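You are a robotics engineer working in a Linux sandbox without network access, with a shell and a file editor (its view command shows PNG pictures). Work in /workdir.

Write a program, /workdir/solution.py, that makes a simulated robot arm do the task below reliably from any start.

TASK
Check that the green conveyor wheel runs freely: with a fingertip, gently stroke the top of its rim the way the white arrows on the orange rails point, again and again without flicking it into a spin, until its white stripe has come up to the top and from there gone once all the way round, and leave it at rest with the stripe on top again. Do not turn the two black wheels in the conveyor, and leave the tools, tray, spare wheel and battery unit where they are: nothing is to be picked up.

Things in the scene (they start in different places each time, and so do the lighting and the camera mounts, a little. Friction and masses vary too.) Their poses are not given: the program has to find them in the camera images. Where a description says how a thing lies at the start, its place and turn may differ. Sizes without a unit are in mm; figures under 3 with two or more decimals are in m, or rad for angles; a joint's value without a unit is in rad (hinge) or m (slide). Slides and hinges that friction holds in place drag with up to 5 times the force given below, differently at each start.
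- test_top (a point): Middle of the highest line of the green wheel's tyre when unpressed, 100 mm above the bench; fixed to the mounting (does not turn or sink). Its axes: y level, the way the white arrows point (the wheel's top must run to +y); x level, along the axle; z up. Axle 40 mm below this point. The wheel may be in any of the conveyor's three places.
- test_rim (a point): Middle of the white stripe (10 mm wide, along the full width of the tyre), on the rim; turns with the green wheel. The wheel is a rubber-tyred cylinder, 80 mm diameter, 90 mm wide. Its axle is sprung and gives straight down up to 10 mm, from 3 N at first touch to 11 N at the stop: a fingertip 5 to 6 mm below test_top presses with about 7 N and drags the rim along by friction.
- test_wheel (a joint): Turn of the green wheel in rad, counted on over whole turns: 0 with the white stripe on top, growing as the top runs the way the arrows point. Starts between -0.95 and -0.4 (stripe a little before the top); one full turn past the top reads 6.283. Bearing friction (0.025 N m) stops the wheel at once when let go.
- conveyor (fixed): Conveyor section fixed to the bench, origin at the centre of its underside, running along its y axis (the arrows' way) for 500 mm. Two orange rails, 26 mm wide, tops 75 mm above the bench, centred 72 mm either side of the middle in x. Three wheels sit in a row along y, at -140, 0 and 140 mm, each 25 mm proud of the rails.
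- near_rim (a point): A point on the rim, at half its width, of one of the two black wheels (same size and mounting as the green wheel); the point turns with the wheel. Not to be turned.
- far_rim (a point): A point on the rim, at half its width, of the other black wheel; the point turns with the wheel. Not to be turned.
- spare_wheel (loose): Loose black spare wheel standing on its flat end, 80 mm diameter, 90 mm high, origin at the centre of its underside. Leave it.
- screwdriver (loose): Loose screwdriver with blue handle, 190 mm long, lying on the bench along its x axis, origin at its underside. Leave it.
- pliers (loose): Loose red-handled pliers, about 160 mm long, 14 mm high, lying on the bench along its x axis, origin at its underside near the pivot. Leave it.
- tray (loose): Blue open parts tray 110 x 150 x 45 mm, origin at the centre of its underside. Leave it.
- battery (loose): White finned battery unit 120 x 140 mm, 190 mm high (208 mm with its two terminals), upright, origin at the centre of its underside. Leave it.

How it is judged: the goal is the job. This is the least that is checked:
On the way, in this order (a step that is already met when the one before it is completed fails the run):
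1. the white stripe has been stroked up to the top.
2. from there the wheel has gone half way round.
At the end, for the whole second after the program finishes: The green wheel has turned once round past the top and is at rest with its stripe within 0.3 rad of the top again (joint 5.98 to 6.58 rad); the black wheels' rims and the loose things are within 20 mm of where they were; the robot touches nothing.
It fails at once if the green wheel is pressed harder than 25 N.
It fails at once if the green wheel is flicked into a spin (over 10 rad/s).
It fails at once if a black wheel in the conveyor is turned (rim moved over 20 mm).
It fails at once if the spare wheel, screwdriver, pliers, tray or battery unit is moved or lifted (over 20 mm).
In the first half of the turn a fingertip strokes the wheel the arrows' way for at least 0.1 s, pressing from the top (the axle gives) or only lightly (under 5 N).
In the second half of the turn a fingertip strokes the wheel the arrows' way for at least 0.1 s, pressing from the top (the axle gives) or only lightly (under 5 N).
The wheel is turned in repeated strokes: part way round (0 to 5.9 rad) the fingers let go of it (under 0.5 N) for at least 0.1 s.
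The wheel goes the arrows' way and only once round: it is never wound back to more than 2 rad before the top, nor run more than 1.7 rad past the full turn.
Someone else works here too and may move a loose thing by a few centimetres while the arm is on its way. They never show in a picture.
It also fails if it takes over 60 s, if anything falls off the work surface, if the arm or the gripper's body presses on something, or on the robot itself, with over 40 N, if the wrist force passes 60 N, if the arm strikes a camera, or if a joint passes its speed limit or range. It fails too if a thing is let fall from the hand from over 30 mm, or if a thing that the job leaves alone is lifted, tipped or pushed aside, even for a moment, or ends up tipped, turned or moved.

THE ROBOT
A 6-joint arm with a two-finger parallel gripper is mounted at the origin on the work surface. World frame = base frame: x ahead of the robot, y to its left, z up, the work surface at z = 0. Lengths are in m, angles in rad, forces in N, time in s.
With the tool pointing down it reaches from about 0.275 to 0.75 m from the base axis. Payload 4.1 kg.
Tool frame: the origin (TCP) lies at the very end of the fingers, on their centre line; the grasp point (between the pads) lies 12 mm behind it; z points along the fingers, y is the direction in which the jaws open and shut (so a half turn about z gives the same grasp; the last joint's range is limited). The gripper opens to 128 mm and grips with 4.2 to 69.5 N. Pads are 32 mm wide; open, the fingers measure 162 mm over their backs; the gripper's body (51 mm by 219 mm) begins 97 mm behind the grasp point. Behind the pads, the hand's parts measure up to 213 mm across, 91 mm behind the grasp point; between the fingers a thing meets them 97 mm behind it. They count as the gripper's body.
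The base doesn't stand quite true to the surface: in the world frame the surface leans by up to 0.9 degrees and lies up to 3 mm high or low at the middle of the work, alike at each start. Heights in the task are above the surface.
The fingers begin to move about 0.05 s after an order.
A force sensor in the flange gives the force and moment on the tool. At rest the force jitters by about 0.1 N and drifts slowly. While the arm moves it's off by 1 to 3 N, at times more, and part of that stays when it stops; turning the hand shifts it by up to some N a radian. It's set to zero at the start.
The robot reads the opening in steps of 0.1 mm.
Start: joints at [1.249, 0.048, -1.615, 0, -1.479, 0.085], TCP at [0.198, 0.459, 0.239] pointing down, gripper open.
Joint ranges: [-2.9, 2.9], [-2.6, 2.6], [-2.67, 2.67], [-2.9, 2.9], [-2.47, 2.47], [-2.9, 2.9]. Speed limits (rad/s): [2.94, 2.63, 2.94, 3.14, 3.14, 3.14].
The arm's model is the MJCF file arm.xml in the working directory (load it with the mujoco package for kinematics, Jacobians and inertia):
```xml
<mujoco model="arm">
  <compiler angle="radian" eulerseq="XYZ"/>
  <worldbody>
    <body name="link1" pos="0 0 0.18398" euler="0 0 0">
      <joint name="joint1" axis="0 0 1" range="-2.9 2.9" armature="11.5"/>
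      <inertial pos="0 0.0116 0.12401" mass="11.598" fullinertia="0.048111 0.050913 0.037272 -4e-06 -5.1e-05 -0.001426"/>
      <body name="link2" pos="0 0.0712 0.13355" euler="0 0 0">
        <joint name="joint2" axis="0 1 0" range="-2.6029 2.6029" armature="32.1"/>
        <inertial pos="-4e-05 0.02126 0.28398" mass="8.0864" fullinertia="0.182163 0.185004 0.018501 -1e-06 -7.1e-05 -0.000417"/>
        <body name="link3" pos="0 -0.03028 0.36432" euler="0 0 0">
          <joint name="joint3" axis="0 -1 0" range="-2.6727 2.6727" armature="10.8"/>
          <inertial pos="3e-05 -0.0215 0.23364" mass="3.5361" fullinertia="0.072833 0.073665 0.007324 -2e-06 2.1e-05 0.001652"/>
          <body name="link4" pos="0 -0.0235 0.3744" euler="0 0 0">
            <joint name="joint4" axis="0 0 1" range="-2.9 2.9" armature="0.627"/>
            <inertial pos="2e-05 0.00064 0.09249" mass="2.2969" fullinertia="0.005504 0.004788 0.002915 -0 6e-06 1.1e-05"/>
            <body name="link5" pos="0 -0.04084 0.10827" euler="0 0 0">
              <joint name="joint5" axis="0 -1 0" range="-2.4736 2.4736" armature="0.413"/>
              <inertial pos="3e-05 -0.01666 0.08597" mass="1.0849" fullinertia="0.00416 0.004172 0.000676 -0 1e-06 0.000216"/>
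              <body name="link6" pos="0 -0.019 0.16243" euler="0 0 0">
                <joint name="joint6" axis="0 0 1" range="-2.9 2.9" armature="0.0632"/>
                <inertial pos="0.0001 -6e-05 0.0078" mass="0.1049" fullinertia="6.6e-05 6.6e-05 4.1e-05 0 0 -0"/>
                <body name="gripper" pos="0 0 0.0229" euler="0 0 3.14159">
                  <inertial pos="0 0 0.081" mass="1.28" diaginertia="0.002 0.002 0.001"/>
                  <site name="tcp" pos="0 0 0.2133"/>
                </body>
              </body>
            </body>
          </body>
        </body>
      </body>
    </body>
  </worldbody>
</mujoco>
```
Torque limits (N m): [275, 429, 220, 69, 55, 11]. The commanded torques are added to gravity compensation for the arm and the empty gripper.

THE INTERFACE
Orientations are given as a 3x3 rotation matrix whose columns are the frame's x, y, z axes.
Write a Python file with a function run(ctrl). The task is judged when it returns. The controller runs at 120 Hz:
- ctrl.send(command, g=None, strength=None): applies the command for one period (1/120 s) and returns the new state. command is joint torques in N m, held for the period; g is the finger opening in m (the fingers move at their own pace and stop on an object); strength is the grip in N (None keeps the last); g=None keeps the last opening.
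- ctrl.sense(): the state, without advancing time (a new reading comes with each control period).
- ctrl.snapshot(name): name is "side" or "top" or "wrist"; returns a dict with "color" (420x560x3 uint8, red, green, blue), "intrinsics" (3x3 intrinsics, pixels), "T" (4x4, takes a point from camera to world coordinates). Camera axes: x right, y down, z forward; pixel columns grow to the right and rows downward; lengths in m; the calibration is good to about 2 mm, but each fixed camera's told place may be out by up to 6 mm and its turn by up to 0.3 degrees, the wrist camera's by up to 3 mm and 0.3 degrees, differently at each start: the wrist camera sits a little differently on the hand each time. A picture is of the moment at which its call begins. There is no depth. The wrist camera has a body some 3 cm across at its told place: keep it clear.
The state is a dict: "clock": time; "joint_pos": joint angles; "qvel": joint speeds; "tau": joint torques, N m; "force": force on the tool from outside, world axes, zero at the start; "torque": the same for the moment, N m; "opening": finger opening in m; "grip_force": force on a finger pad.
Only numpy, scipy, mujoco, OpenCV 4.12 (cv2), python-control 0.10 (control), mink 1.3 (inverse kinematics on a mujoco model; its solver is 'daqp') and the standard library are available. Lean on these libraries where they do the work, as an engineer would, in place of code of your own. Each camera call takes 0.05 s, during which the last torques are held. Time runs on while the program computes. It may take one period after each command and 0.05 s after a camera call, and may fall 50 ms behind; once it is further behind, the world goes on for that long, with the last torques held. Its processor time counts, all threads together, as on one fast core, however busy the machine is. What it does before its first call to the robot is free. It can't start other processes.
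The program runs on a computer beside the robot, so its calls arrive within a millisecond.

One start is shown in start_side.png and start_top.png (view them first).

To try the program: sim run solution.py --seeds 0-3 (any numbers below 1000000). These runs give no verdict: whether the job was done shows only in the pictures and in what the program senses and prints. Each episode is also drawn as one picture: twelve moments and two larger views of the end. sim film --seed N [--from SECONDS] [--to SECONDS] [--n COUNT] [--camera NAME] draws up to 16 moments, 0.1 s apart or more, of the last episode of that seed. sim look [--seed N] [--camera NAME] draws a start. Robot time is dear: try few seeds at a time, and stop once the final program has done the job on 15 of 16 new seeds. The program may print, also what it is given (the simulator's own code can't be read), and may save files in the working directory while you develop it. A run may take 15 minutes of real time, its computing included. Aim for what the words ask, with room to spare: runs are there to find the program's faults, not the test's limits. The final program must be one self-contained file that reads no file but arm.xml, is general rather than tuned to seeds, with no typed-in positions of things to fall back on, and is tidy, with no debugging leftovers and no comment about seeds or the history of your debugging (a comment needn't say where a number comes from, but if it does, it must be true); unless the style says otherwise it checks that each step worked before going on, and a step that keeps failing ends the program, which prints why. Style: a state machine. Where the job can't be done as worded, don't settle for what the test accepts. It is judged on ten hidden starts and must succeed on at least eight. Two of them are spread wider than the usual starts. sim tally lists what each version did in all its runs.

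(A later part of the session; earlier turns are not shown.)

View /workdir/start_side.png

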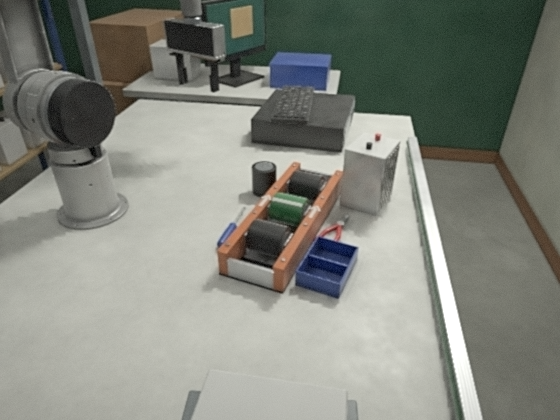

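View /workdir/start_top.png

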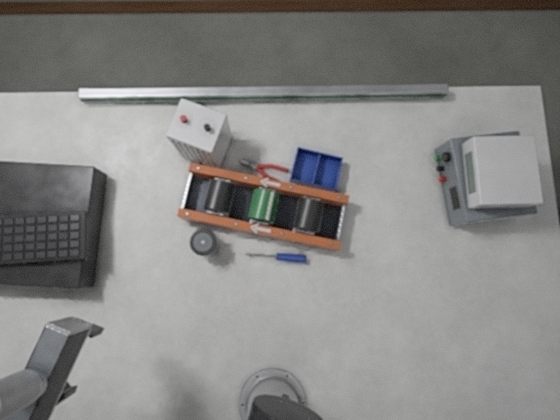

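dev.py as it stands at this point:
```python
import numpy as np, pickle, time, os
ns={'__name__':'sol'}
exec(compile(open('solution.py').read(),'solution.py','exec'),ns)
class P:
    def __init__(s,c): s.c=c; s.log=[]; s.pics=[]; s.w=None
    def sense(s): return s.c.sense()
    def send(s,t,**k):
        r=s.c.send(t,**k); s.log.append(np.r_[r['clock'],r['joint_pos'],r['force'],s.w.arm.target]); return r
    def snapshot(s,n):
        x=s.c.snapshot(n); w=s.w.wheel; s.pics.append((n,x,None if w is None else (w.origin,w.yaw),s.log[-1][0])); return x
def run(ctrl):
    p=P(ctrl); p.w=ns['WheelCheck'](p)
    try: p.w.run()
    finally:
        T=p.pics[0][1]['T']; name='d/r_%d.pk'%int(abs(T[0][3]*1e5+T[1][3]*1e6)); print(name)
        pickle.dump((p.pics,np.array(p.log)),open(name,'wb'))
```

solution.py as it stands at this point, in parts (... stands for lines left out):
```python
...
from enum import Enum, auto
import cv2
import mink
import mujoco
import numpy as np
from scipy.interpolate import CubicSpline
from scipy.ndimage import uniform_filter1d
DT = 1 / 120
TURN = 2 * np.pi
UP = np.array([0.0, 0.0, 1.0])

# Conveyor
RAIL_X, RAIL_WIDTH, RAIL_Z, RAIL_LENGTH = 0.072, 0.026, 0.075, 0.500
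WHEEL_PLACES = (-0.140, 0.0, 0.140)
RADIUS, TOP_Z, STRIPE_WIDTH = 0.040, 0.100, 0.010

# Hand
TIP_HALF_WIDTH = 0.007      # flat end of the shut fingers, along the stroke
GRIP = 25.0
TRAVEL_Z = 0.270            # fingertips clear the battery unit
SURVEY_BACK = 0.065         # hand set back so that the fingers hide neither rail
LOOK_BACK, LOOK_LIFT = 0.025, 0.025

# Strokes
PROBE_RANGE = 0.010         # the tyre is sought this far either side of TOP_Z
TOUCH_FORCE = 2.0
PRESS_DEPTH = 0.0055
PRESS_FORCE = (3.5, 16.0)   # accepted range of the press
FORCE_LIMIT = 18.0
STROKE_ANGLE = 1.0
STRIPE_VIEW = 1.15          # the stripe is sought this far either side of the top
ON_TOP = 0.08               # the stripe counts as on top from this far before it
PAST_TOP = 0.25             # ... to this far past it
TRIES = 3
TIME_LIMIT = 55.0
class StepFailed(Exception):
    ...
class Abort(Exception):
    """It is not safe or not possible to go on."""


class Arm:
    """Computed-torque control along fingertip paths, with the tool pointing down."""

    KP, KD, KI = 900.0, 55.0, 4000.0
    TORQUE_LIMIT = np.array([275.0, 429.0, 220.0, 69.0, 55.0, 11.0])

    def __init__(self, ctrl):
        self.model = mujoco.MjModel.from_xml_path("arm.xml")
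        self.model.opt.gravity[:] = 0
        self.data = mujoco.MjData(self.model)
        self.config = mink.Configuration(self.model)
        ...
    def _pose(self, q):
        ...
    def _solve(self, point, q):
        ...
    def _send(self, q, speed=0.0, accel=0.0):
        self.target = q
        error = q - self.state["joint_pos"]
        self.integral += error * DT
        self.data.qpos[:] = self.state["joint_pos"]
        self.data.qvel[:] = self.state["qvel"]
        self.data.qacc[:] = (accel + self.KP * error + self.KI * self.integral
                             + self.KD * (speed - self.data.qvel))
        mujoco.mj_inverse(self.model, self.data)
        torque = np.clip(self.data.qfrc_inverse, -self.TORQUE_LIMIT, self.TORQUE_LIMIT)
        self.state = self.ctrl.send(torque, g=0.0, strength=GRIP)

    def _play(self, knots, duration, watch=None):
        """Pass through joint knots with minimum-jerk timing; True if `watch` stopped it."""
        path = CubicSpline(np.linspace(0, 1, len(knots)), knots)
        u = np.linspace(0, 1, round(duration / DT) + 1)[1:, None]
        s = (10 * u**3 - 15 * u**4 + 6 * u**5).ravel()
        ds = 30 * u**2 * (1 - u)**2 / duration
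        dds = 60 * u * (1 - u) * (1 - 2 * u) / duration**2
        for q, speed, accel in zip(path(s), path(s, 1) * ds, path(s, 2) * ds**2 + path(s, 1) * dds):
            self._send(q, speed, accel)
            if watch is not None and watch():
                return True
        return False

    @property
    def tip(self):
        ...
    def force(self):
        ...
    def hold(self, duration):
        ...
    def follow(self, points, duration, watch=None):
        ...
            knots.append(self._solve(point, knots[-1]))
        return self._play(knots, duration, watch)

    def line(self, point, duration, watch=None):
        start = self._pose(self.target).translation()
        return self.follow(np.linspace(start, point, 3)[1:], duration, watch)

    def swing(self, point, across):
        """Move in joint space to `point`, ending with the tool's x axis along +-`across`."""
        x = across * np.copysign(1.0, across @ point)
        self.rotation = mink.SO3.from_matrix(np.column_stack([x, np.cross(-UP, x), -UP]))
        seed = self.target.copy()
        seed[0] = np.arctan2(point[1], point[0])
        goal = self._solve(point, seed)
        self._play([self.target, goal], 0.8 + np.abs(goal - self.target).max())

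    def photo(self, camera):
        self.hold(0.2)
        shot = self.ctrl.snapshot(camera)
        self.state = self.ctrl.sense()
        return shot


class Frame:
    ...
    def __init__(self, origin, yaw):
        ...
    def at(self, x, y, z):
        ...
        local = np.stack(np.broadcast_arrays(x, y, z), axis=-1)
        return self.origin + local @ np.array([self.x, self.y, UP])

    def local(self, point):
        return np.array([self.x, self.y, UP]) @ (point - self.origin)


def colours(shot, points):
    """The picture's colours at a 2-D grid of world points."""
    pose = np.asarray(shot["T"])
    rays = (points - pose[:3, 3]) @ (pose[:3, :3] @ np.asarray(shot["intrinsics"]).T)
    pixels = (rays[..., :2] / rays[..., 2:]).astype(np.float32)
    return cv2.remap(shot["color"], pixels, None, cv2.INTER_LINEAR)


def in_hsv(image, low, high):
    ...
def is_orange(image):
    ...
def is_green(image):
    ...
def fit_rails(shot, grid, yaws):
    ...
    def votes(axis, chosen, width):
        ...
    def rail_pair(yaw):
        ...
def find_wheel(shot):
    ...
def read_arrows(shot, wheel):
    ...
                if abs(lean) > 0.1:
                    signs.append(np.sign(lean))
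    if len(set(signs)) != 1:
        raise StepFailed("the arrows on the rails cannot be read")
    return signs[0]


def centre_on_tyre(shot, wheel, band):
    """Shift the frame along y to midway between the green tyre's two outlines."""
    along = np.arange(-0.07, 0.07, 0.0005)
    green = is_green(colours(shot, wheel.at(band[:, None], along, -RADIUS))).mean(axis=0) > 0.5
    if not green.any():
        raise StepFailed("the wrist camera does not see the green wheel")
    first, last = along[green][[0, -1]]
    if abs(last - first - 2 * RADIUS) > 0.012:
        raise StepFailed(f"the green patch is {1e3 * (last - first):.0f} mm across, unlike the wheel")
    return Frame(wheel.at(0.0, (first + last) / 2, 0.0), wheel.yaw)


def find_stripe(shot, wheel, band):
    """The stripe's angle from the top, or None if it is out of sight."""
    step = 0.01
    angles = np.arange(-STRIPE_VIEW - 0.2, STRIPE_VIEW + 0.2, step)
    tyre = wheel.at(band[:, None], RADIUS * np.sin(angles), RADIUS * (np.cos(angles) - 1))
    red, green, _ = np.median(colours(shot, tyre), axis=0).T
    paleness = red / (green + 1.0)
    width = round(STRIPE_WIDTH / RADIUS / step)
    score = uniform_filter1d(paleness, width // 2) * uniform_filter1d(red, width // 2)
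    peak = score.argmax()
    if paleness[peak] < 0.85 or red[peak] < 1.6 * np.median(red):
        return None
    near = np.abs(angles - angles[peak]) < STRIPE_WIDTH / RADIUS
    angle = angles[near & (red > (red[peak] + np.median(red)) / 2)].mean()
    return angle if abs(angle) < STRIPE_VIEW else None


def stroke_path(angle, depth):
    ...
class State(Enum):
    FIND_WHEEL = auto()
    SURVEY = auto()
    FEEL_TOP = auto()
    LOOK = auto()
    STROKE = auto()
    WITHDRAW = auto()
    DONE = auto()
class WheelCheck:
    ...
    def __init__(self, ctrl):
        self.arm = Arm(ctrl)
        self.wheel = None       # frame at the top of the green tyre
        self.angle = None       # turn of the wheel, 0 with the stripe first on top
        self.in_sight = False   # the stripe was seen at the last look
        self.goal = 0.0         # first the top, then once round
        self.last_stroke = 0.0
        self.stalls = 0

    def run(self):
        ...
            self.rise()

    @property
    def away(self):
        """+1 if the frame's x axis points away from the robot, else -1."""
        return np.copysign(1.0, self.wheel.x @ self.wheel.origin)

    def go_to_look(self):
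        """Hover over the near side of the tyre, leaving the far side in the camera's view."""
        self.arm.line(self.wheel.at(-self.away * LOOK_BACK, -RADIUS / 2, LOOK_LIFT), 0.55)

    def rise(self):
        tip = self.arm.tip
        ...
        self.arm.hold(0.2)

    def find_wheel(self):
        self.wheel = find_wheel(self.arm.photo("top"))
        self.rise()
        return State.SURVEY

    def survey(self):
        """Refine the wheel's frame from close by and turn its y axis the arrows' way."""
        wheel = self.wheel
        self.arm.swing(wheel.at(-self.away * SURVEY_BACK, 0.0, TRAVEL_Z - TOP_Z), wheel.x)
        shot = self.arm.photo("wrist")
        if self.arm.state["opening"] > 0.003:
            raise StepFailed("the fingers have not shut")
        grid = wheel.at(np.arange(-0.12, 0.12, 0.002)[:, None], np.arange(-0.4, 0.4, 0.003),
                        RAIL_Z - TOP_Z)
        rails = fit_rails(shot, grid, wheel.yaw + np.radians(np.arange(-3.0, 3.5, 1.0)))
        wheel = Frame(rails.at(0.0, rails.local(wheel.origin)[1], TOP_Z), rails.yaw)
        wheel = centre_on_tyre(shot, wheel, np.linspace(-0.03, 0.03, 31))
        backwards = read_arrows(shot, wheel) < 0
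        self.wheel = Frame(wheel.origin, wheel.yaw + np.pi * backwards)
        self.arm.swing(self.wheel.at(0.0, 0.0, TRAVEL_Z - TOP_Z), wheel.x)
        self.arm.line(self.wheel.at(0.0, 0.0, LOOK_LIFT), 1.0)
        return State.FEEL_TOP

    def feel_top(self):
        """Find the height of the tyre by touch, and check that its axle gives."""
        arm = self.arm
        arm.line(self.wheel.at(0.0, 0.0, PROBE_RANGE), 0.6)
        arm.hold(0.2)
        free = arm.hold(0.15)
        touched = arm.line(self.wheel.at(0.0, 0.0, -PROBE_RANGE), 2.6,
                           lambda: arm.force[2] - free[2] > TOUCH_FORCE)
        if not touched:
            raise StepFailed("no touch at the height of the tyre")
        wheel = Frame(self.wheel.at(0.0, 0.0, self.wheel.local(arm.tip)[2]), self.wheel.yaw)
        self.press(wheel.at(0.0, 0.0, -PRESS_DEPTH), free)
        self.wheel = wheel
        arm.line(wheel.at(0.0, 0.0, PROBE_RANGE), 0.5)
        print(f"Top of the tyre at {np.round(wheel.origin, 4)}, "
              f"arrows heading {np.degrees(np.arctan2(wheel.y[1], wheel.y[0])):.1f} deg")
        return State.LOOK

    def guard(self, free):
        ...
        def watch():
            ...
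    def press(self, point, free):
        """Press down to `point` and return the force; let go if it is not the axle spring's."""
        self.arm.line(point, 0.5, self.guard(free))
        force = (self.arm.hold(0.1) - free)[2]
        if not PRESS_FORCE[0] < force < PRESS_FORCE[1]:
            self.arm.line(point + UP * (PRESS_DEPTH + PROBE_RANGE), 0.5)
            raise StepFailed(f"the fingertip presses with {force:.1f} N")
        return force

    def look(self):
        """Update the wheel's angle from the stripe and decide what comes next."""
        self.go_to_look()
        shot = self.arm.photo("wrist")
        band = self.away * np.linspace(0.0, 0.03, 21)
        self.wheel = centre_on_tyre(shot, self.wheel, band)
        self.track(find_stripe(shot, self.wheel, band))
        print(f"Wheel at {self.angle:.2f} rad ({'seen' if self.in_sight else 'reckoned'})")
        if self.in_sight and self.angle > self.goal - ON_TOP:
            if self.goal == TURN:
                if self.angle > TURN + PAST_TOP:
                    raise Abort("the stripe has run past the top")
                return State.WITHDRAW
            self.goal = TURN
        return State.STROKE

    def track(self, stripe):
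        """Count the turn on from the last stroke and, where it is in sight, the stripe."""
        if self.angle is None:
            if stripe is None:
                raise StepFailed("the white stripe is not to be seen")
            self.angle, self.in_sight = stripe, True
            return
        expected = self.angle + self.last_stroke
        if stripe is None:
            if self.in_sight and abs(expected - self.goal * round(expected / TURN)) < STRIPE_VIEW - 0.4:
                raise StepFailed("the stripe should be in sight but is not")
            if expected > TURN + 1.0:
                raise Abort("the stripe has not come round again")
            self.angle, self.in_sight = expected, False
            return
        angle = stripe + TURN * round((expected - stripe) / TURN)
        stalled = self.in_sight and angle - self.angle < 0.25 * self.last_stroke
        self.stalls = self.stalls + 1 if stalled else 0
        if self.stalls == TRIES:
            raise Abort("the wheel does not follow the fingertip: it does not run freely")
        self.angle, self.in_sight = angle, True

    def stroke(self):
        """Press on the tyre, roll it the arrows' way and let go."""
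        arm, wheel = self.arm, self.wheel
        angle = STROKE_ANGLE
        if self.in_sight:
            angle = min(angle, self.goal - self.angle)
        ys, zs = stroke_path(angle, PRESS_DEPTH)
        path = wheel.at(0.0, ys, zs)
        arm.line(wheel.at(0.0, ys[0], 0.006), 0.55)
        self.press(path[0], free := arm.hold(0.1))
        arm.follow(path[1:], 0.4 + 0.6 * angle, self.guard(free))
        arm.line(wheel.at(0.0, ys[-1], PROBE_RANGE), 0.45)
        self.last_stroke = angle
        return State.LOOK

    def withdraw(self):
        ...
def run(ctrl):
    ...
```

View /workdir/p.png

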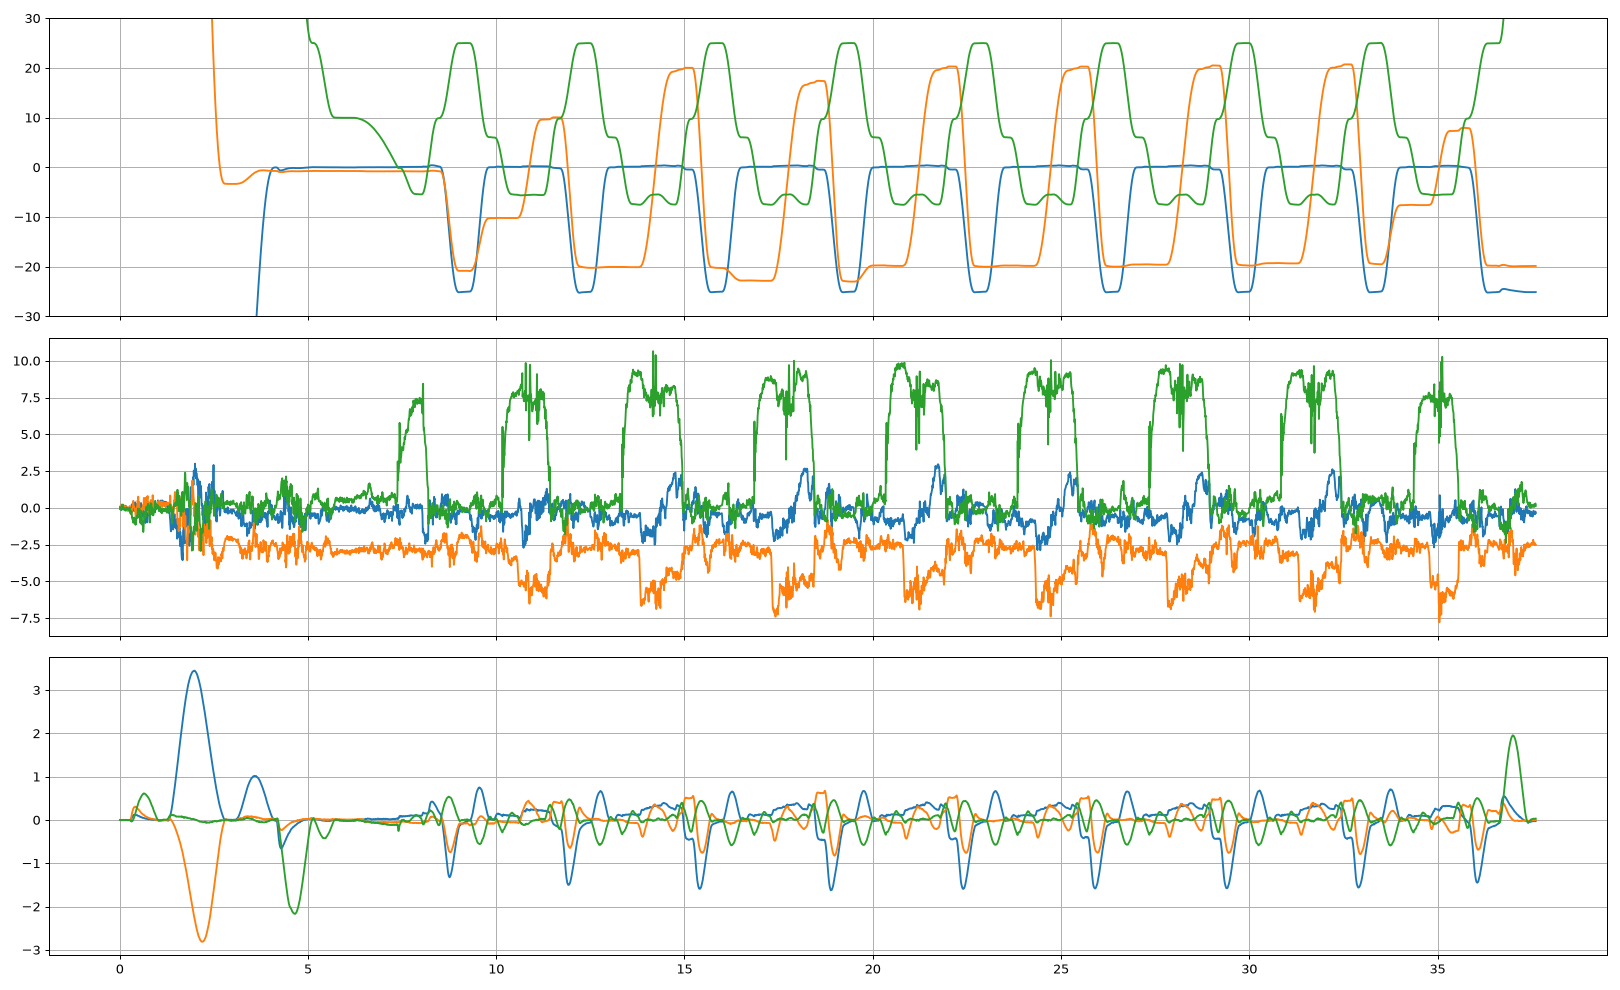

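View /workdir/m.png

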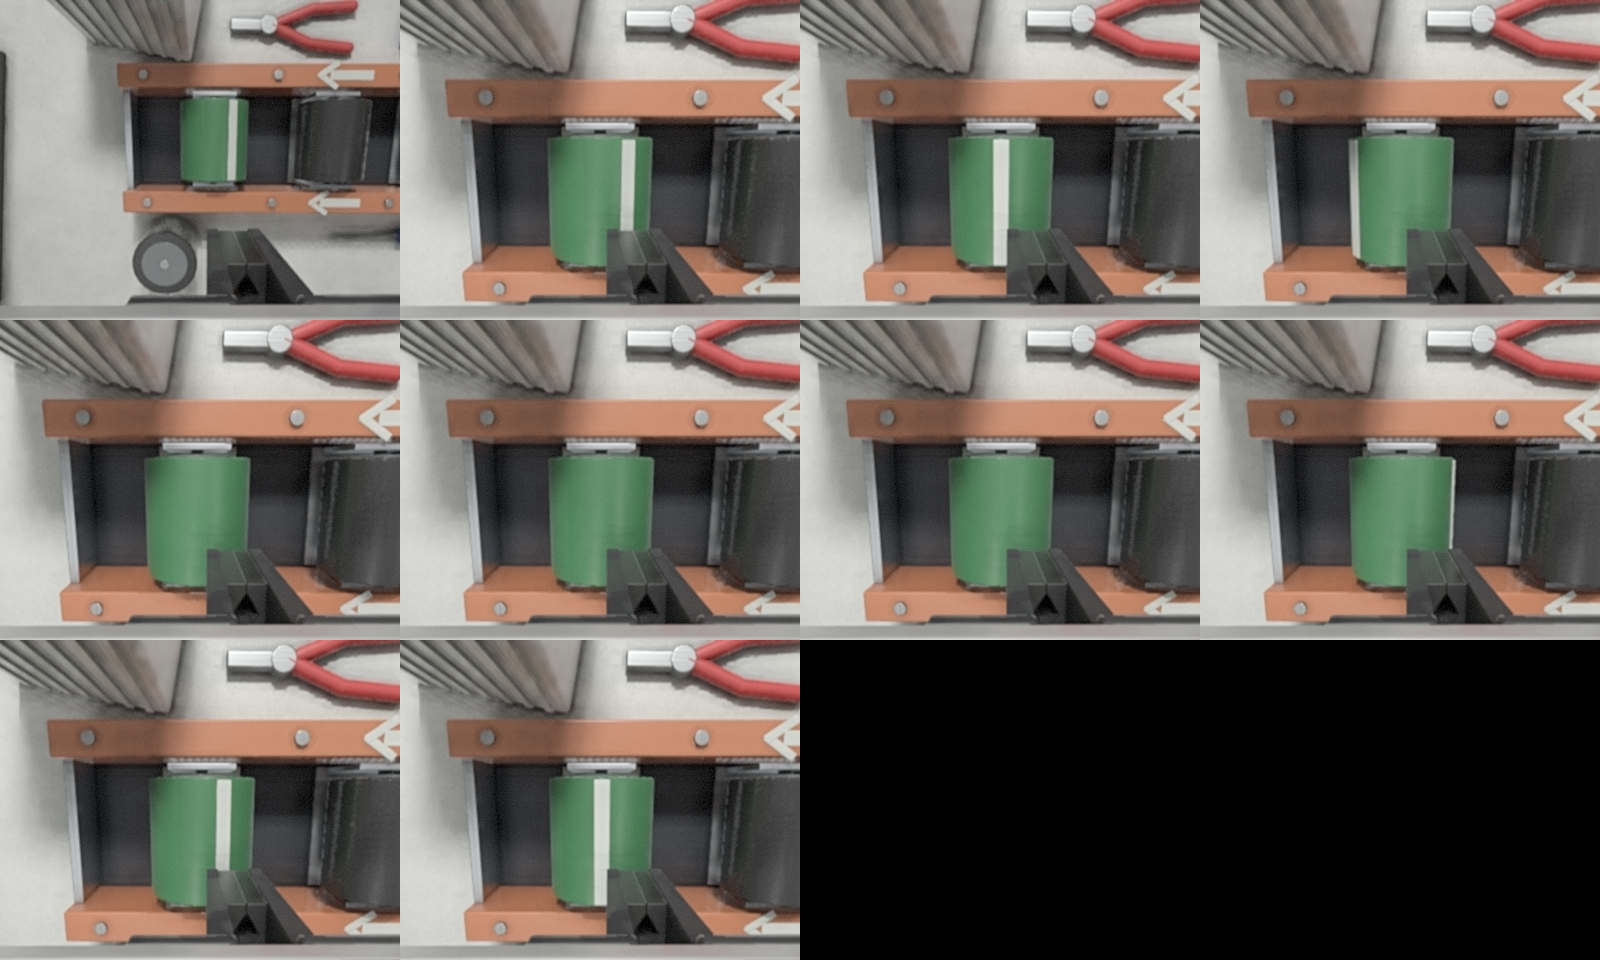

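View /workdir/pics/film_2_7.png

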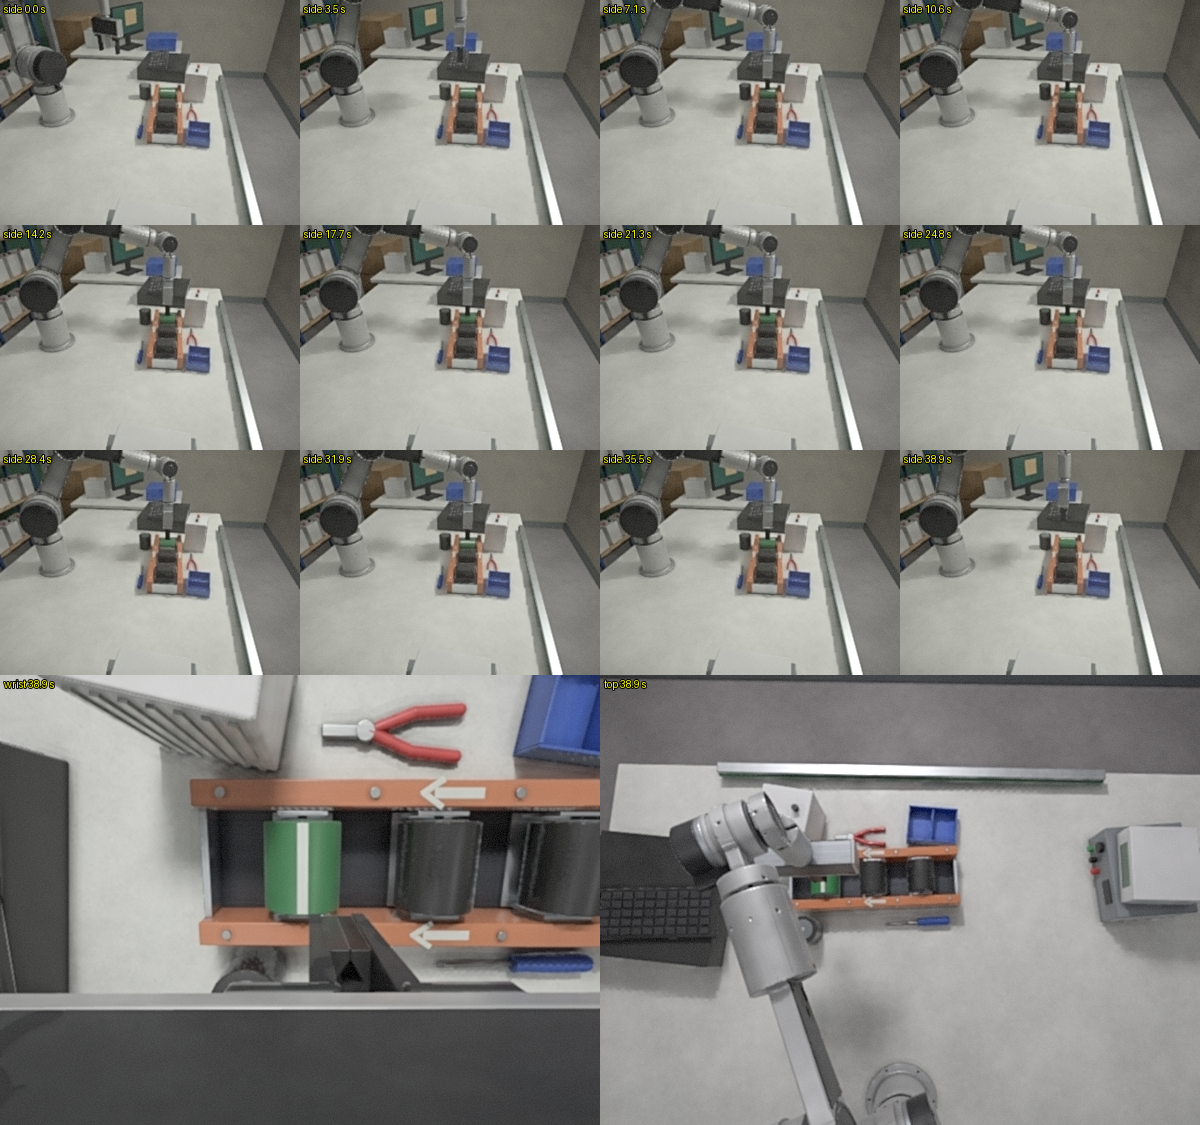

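```bash
cd /workdir; cat > ed.py <<'E'
s=open('solution.py').read()
def rep(a,b):
    global s
    assert s.count(a)==1,a
    s=s.replace(a,b)
def between(a,b,new):
    global s
    i=s.index(a); j=s.index(b,i); s=s[:i]+new+s[j:]
rep("TIP_HALF_WIDTH = 0.007","TIP_HALF_WIDTH = 0.012")
rep("TOUCH_FORCE = 2.0","TOUCH_FORCE = 2.5")
rep('''        self.integral += error * DT
''','''        self.integral += error * DT
''')
between("    def swing(","    def photo(",'''    def face(self, across, point):
        """In the moves to come, keep the tool's x axis along +-`across`, outward at `point`."""
        x = across * np.copysign(1.0, across @ point)
        self.rotation = mink.SO3.from_matrix(np.column_stack([x, np.cross(-UP, x), -UP]))

    def swing(self, point):
        """Move the fingertip to `point` in joint space."""
        seed = self.target.copy()
        seed[0] = np.arctan2(point[1], point[0])
        goal = self._solve(point, seed)
        self._play([self.target, goal], 0.8 + np.abs(goal - self.target).max())

''')
rep('''            if watch is not None and watch():
                return True
        return False
''','''            if watch is not None and watch():
                return True
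        if np.abs(self.target - self.state["joint_pos"]).max() > self.ARRIVED:
            raise Abort("the arm has not reached its target")
        return False
''')
rep('''    TORQUE_LIMIT =''','''    ARRIVED = 0.02
    TORQUE_LIMIT =''')
between("def centre_on_tyre","def find_stripe",'''def centre_on_tyre(shot, wheel, band):
    """Shift the frame along y onto the axle, going by the green tyre's +y outline.

    The other outline is only used as a check: the stripe may lie on it while
    it is still before the top.
    """
    along = np.arange(-0.07, 0.07, 0.0005)
    green = is_green(colours(shot, wheel.at(band[:, None], along, -RADIUS))).mean(axis=0) > 0.5
    if not green.any():
        raise StepFailed("the wrist camera does not see the green wheel")
    first, last = along[green][[0, -1]]
    if abs(last - first - 2 * RADIUS) > 0.015:
        raise StepFailed(f"the green patch is {1e3 * (last - first):.0f} mm across, unlike the wheel")
    _, eye_y, eye_z = wheel.local(camera_place(shot))
    slant = np.arctan2(last - eye_y, eye_z + RADIUS)
    return Frame(wheel.at(0.0, last - RADIUS / np.cos(slant), 0.0), wheel.yaw)


''')
rep('''def colours(shot''','''def camera_place(shot):
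    return np.asarray(shot["T"])[:3, 3]


def colours(shot''')
rep('''    pose = np.asarray(shot["T"])
    rays = (points - pose[:3, 3]) @ (pose[:3, :3] @ np.asarray(shot["intrinsics"]).T)
''','''    to_pixels = np.asarray(shot["intrinsics"]) @ np.asarray(shot["T"])[:3, :3].T
    rays = (points - camera_place(shot)) @ to_pixels.T
''')
between("    def go_to_look(","    def rise(","")
between("    def survey(","    def feel_top(",'''    def survey(self):
        """Refine the wheel's frame from close by and turn its y axis the arrows' way."""
        arm, wheel = self.arm, self.wheel
        arm.face(wheel.x, wheel.origin)
        arm.swing(wheel.at(-self.away * SURVEY_BACK, 0.0, TRAVEL_Z - TOP_Z))
        shot = arm.photo("wrist")
        if arm.state["opening"] > 0.003:
            raise StepFailed("the fingers have not shut")
        grid = wheel.at(np.arange(-0.12, 0.12, 0.002)[:, None], np.arange(-0.4, 0.4, 0.003),
                        RAIL_Z - TOP_Z)
        rails = fit_rails(shot, grid, wheel.yaw + np.radians(np.arange(-3.0, 3.5, 1.0)))
        wheel = Frame(rails.at(0.0, rails.local(wheel.origin)[1], TOP_Z), rails.yaw)
        if read_arrows(shot, wheel) < 0:
            wheel = Frame(wheel.origin, wheel.yaw + np.pi)
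        self.wheel = wheel = centre_on_tyre(shot, wheel, np.linspace(-0.03, 0.03, 31))
        self.camera_y = (camera_place(shot) - arm.tip) @ wheel.y
        arm.face(wheel.x, wheel.origin)
        arm.line(wheel.at(0.0, 0.0, LOOK_LIFT), 1.3, self.guard(arm.force))
        return State.FEEL_TOP

''')
rep('''        self.angle = None   ''','''        self.camera_y = None    # wrist camera's place along the conveyor, from the fingertip
        self.angle = None   ''')
rep('''        self.last_stroke = 0.0
        self.stalls = 0
''','''        self.last_stroke = 0.0  # the turn that the last stroke was to give
        self.stalls = 0         # strokes in a row that the wheel did not follow
''')
rep('''        """Update the wheel's angle from the stripe and decide what comes next."""
        self.go_to_look()
''','''        """Look at the stripe from above the axle and decide what comes next."""
        self.arm.line(self.wheel.at(-self.away * LOOK_BACK, -self.camera_y, LOOK_LIFT), 0.55)
''')
rep('''        self.wheel = centre_on_tyre(shot, self.wheel, band)
        self.track''','''        if self.goal == 0.0:
            self.wheel = centre_on_tyre(shot, self.wheel, band)
        self.track''')
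rep('''            if self.in_sight and abs(expected - self.goal * round(expected / TURN)) < STRIPE_VIEW - 0.4:
''','''            from_top = expected - TURN * round(expected / TURN)
            if self.in_sight and abs(from_top) < 0.7 * STRIPE_VIEW:
''')
rep('''        self.press(path[0], free := arm.hold(0.1))
        arm.follow(path[1:], 0.4 + 0.6 * angle, self.guard(free))
        arm.line(wheel.at(0.0, ys[-1], PROBE_RANGE), 0.45)
        self.last_stroke = angle
''','''        free = arm.hold(0.1)
        self.press(path[0], free)
        arm.follow(path[1:], 0.4 + 0.6 * angle, self.guard(free))
        pressed = arm.hold(0.05)
        arm.line(wheel.at(0.0, ys[-1], PROBE_RANGE), 0.45)
        if (pressed - arm.hold(0.05))[2] < TOUCH_FORCE:
            raise Abort("the fingertip lost the tyre during a stroke, or has not let go of it")
        self.last_stroke = angle
''')
rep('''Press down to `point` and return the force; let go if it is not the axle spring's.''','''Press down to `point`; let go again if the force is not the axle spring's.''')
rep('''{force:.1f} N")
        return force
''','''{force:.1f} N")
''')
open('solution.py','w').write(s)
E
python3 ed.py; cat > off.py <<'E'
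import solution as S,pickle,numpy as np,sys
for f in sys.argv[1:]:
  P,L=pickle.load(open(f,'rb')); w=S.Frame(*P[-1][2]); print(f)
  for n,s,_,t in P[2:]:
    b=np.linspace(0,.03,21);al=np.arange(-.07,.07,.0005)
    g=S.is_green(S.colours(s,w.at(b[:,None],al,-.04))).mean(0)>.5
    an=np.arange(-1.35,1.35,.01);r,gr,_=np.median(S.colours(s,w.at(b[:,None],.04*np.sin(an),.04*(np.cos(an)-1))),axis=0).T
    pa=r/(gr+1);sc=S.uniform_filter1d(pa,12)*S.uniform_filter1d(r,12);k=sc.argmax()
    print('  edges',(al[g][[0,-1]]*1e3).round(1),'peak %.2f pale %.2f ratio %.2f medpale %.2f'%(an[k],pa[k],r[k]/np.median(r),np.median(pa)),S.find_stripe(s,w,b))
E
python3 off.py d/r_42507.pk; sim run dev.py --seeds 4,6,9,12
```

```text
d/r_42507.pk
  edges [-39.  39.] peak -0.52 pale 0.98 ratio 2.37 medpale 0.67 -0.5049999999999991
  edges [-39.  39.] peak 0.03 pale 0.98 ratio 2.62 medpale 0.67 1.3322676295501878e-15
  edges [-39.   32.5] peak 0.99 pale 0.97 ratio 1.80 medpale 0.67 1.050000000000002
  edges [-39.  39.] peak -1.35 pale 0.85 ratio 1.12 medpale 0.67 None
  edges [-39.  39.] peak -1.26 pale 0.84 ratio 1.18 medpale 0.66 None
  edges [-39.   39.5] peak -1.24 pale 0.82 ratio 1.12 medpale 0.67 None
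  edges [-38.5  39.5] peak -1.35 pale 0.94 ratio 2.02 medpale 0.67 None
  edges [-39.  39.] peak -0.40 pale 0.98 ratio 2.51 medpale 0.67 -0.37999999999999906
  edges [-39.  39.] peak 0.01 pale 0.98 ratio 2.60 medpale 0.67 1.3322676295501878e-15
seed 4: ran (39.06 s)
  peaks (forces smoothed over 0.04 s; joint_speed as a share of its limit): {'wrist_N': 8.91, 'joint_speed': 0.37}
  printed:
    Top of the tyre at [ 0.487  -0.0026  0.1015], arrows heading 68.4 deg
    Wheel at -0.44 rad (seen)
    Wheel at -0.01 rad (seen)
    Wheel at 1.12 rad (seen)
    Wheel at 2.12 rad (reckoned)
    Wheel at 3.12 rad (reckoned)
    Wheel at 4.12 rad (reckoned)
    Wheel at 5.37 rad (seen)
    Wheel at 5.92 rad (seen)
    Wheel at 6.27 rad (seen)
    Done: the wheel went once round and rests with its stripe -0.01 rad from the top
    d/r_39379.pk
seed 6: ran (8.11 s)
  peaks (forces smoothed over 0.04 s; joint_speed as a share of its limit): {'wrist_N': 1.15, 'joint_speed': 0.41}
  printed:
    SURVEY: the green patch is 65 mm across, unlike the wheel; trying again
    SURVEY: the green patch is 65 mm across, unlike the wheel; trying again
    Stopped in SURVEY: the green patch is 65 mm across, unlike the wheel (3 tries)
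    d/r_41872.pk
seed 9: ran (22.11 s)
  peaks (forces smoothed over 0.04 s; joint_speed as a share of its limit): {'wrist_N': 8.68, 'joint_speed': 0.41}
  printed:
    Top of the tyre at [ 0.6329 -0.1485  0.1027], arrows heading 110.5 deg
    Wheel at 0.39 rad (seen)
    Wheel at 0.64 rad (seen)
    Wheel at 0.41 rad (seen)
    Stopped in LOOK: the wheel does not follow the fingertip: it does not run freely
    d/r_52726.pk
seed 12: ran (7.56 s)
  peaks (forces smoothed over 0.04 s; joint_speed as a share of its limit): {'wrist_N': 1.24, 'joint_speed': 0.33}
  printed:
    SURVEY: the arrows on the rails cannot be read; trying again
    SURVEY: the arrows on the rails cannot be read; trying again
    Stopped in SURVEY: the arrows on the rails cannot be read (3 tries)
    d/r_60887.pk
seed 4 drawn, picture: /workdir/pics/film_6_4.png
seed 6 drawn, picture: /workdir/pics/film_6_6.png
seed 9 drawn, picture: /workdir/pics/film_6_9.png
seed 12 drawn, picture: /workdir/pics/film_6_12.png
4 run
```

```bash
cd /workdir; python3 off.py d/r_39379.pk d/r_52726.pk; python3 -c "
import pickle,cv2,numpy as np
g=lambda f,i: pickle.load(open(f'd/r_{f}.pk','rb'))[0][i][1]['color'][:310,:,::-1]
im=[g(41872,1),g(60887,1),g(52726,1),g(52726,2),g(52726,3),g(52726,4),g(39379,1),g(39379,4),g(39379,8),g(39379,9),g(39379,10),g(39379,6)]
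cv2.imwrite('m.png',np.vstack([np.hstack(im[i:i+3]) for i in range(0,12,3)]))"
```

View /workdir/m.png

```text
d/r_39379.pk
  edges [-32.5  40.5] peak -0.45 pale 0.99 ratio 1.80 medpale 0.71 -0.444999999999999
  edges [-32.5  40.5] peak 0.00 pale 1.00 ratio 1.94 medpale 0.71 -0.014999999999998681
  edges [-32.5  34. ] peak 1.06 pale 0.99 ratio 1.88 medpale 0.71 1.1150000000000022
  edges [-32.5  40.5] peak -1.26 pale 0.95 ratio 1.14 medpale 0.69 None
  edges [-33.   40.5] peak -1.27 pale 0.95 ratio 1.14 medpale 0.69 None
  edges [-33.   40.5] peak -0.87 pale 0.81 ratio 1.40 medpale 0.69 None
  edges [-32.  41.] peak -0.94 pale 0.94 ratio 1.88 medpale 0.69 -0.9149999999999995
  edges [-32.5  40.5] peak -0.33 pale 0.99 ratio 1.82 medpale 0.71 -0.35999999999999893
  edges [-32.5  40.5] peak 0.00 pale 1.00 ratio 1.93 medpale 0.71 -0.014999999999998681
d/r_52726.pk
  edges [-35.5  40.5] peak 0.39 pale 0.91 ratio 1.78 medpale 0.76 0.3900000000000017
  edges [-36.5  40. ] peak 0.67 pale 1.00 ratio 2.02 medpale 0.75 0.6394444444444463
  edges [-36.5  40.5] peak 0.40 pale 0.90 ratio 1.87 medpale 0.71 0.40500000000000175
  edges [-36.   40.5] peak 0.40 pale 0.91 ratio 1.89 medpale 0.72 0.40500000000000175
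```

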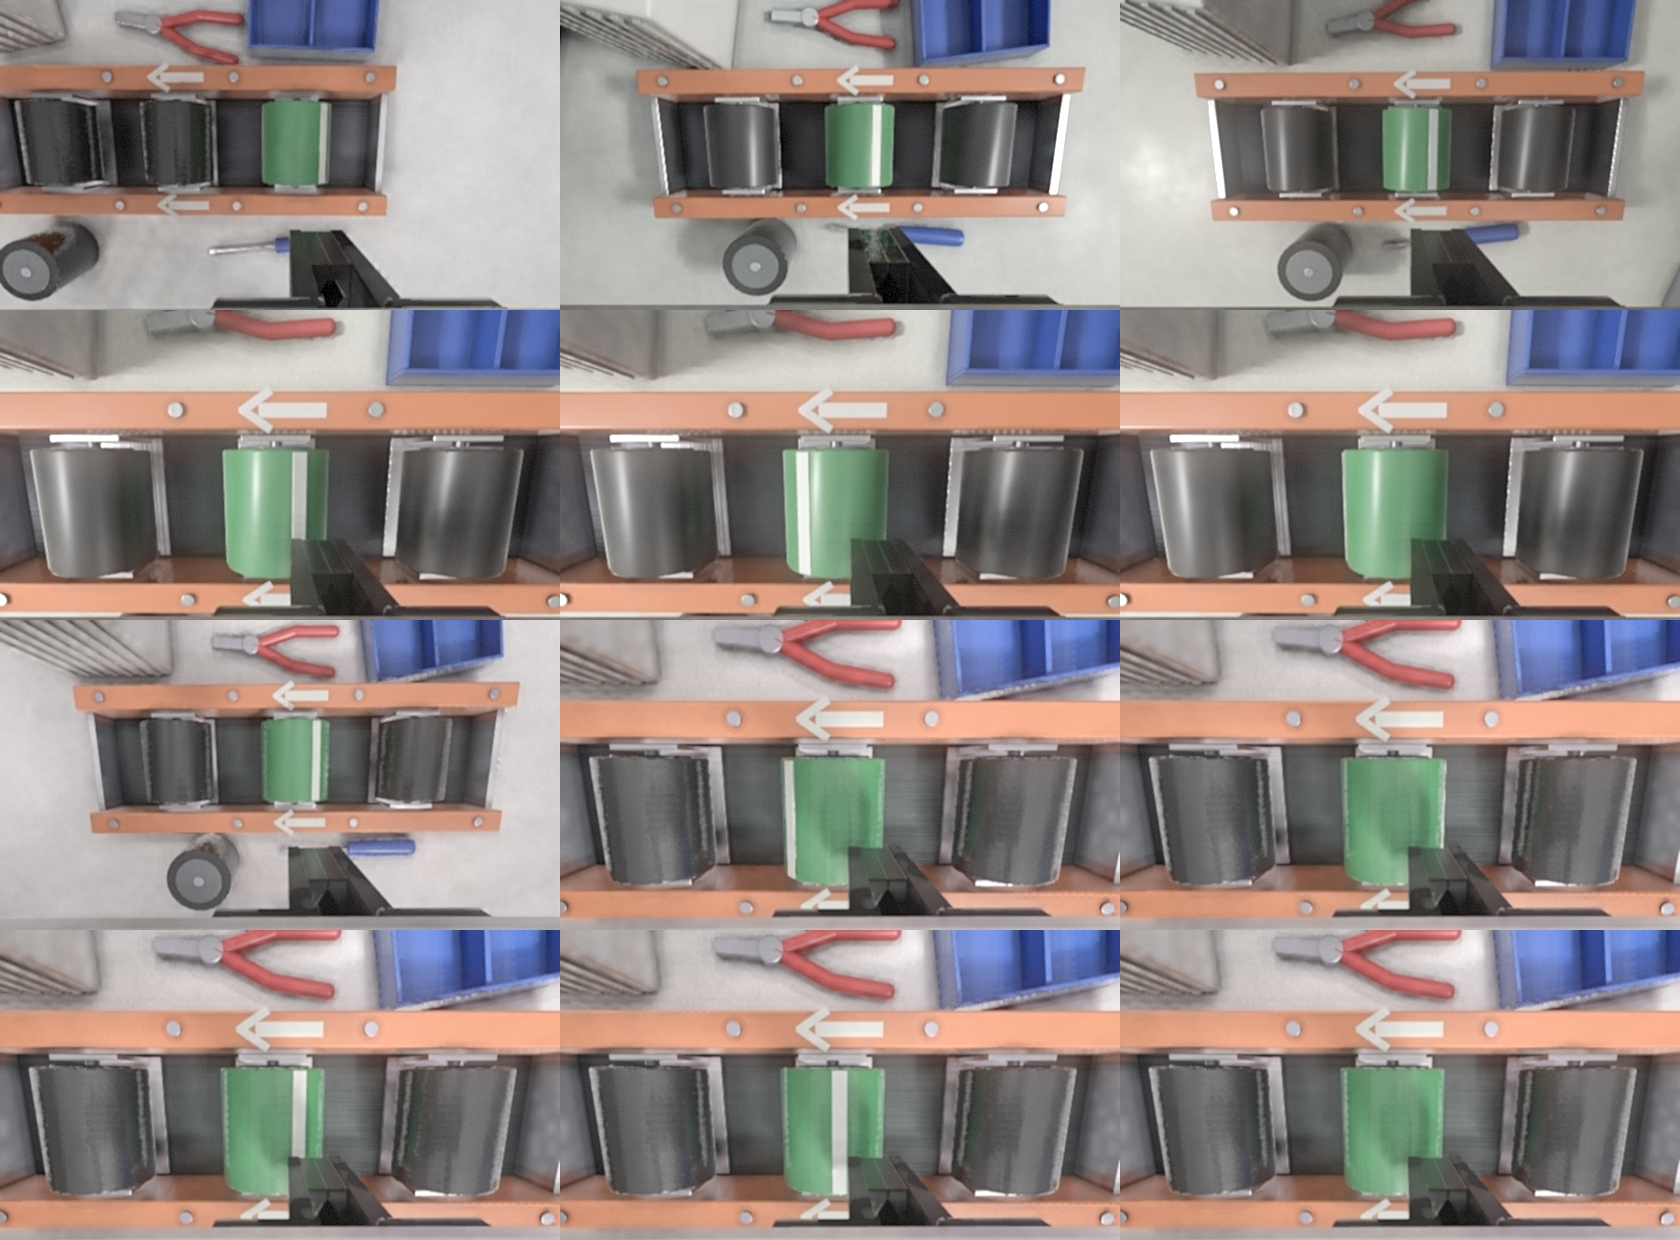

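```bash
cd /workdir; cat > pr.py <<'E'
import solution as S,pickle,numpy as np,sys,cv2
import matplotlib; matplotlib.use('Agg'); import matplotlib.pyplot as plt
items=[(42507,2),(42507,4),(39379,2),(39379,7),(39379,8),(52726,2),(52726,3),(52726,4)]
f,a=plt.subplots(4,4,figsize=(20,13));a=a.ravel()
for k,(fn,i) in enumerate(items):
    P,L=pickle.load(open(f'd/r_{fn}.pk','rb')); w=S.Frame(*P[-1][2]); s=P[i][1]
    b=np.linspace(0,.03,21);al=np.arange(-.06,.06,.0005);an=np.arange(-1.4,1.4,.01)
    for ax,x,c in((a[2*k],al*1e3,S.colours(s,w.at(b[:,None],al,-.04))),(a[2*k+1],an,S.colours(s,w.at(b[:,None],.04*np.sin(an),.04*(np.cos(an)-1))))):
        c=c.mean(0)
        for j in range(3): ax.plot(x,c[:,j],'rgb'[j])
        ax.plot(x,c[:,1]-(c[:,0]+c[:,2])/2,'k');ax.grid();ax.set_title(f'{fn} {i}')
plt.tight_layout();plt.savefig('p.png',dpi=85)
P,L=pickle.load(open('d/r_60887.pk','rb')); w=S.Frame(*P[-1][2]); s=P[1][1]
grid = w.at(np.arange(-0.12, 0.12, 0.002)[:, None], np.arange(-0.4, 0.4, 0.003),-.025)
r=S.fit_rails(s,grid,w.yaw+np.radians(np.arange(-3,3.5)))
im=S.colours(s,r.at(np.arange(-.1,.1,.001)[:,None],np.arange(-.27,.27,.001),.075)); im[[16,40,160,184]]//=2
o=np.dstack([S.is_orange(im)*255]*3).astype(np.uint8)
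cv2.imwrite('m.png',cv2.resize(np.vstack([im[...,::-1],o]),None,fx=2.5,fy=2.5))
E
python3 pr.py
```

View /workdir/p.png

View /workdir/m.png

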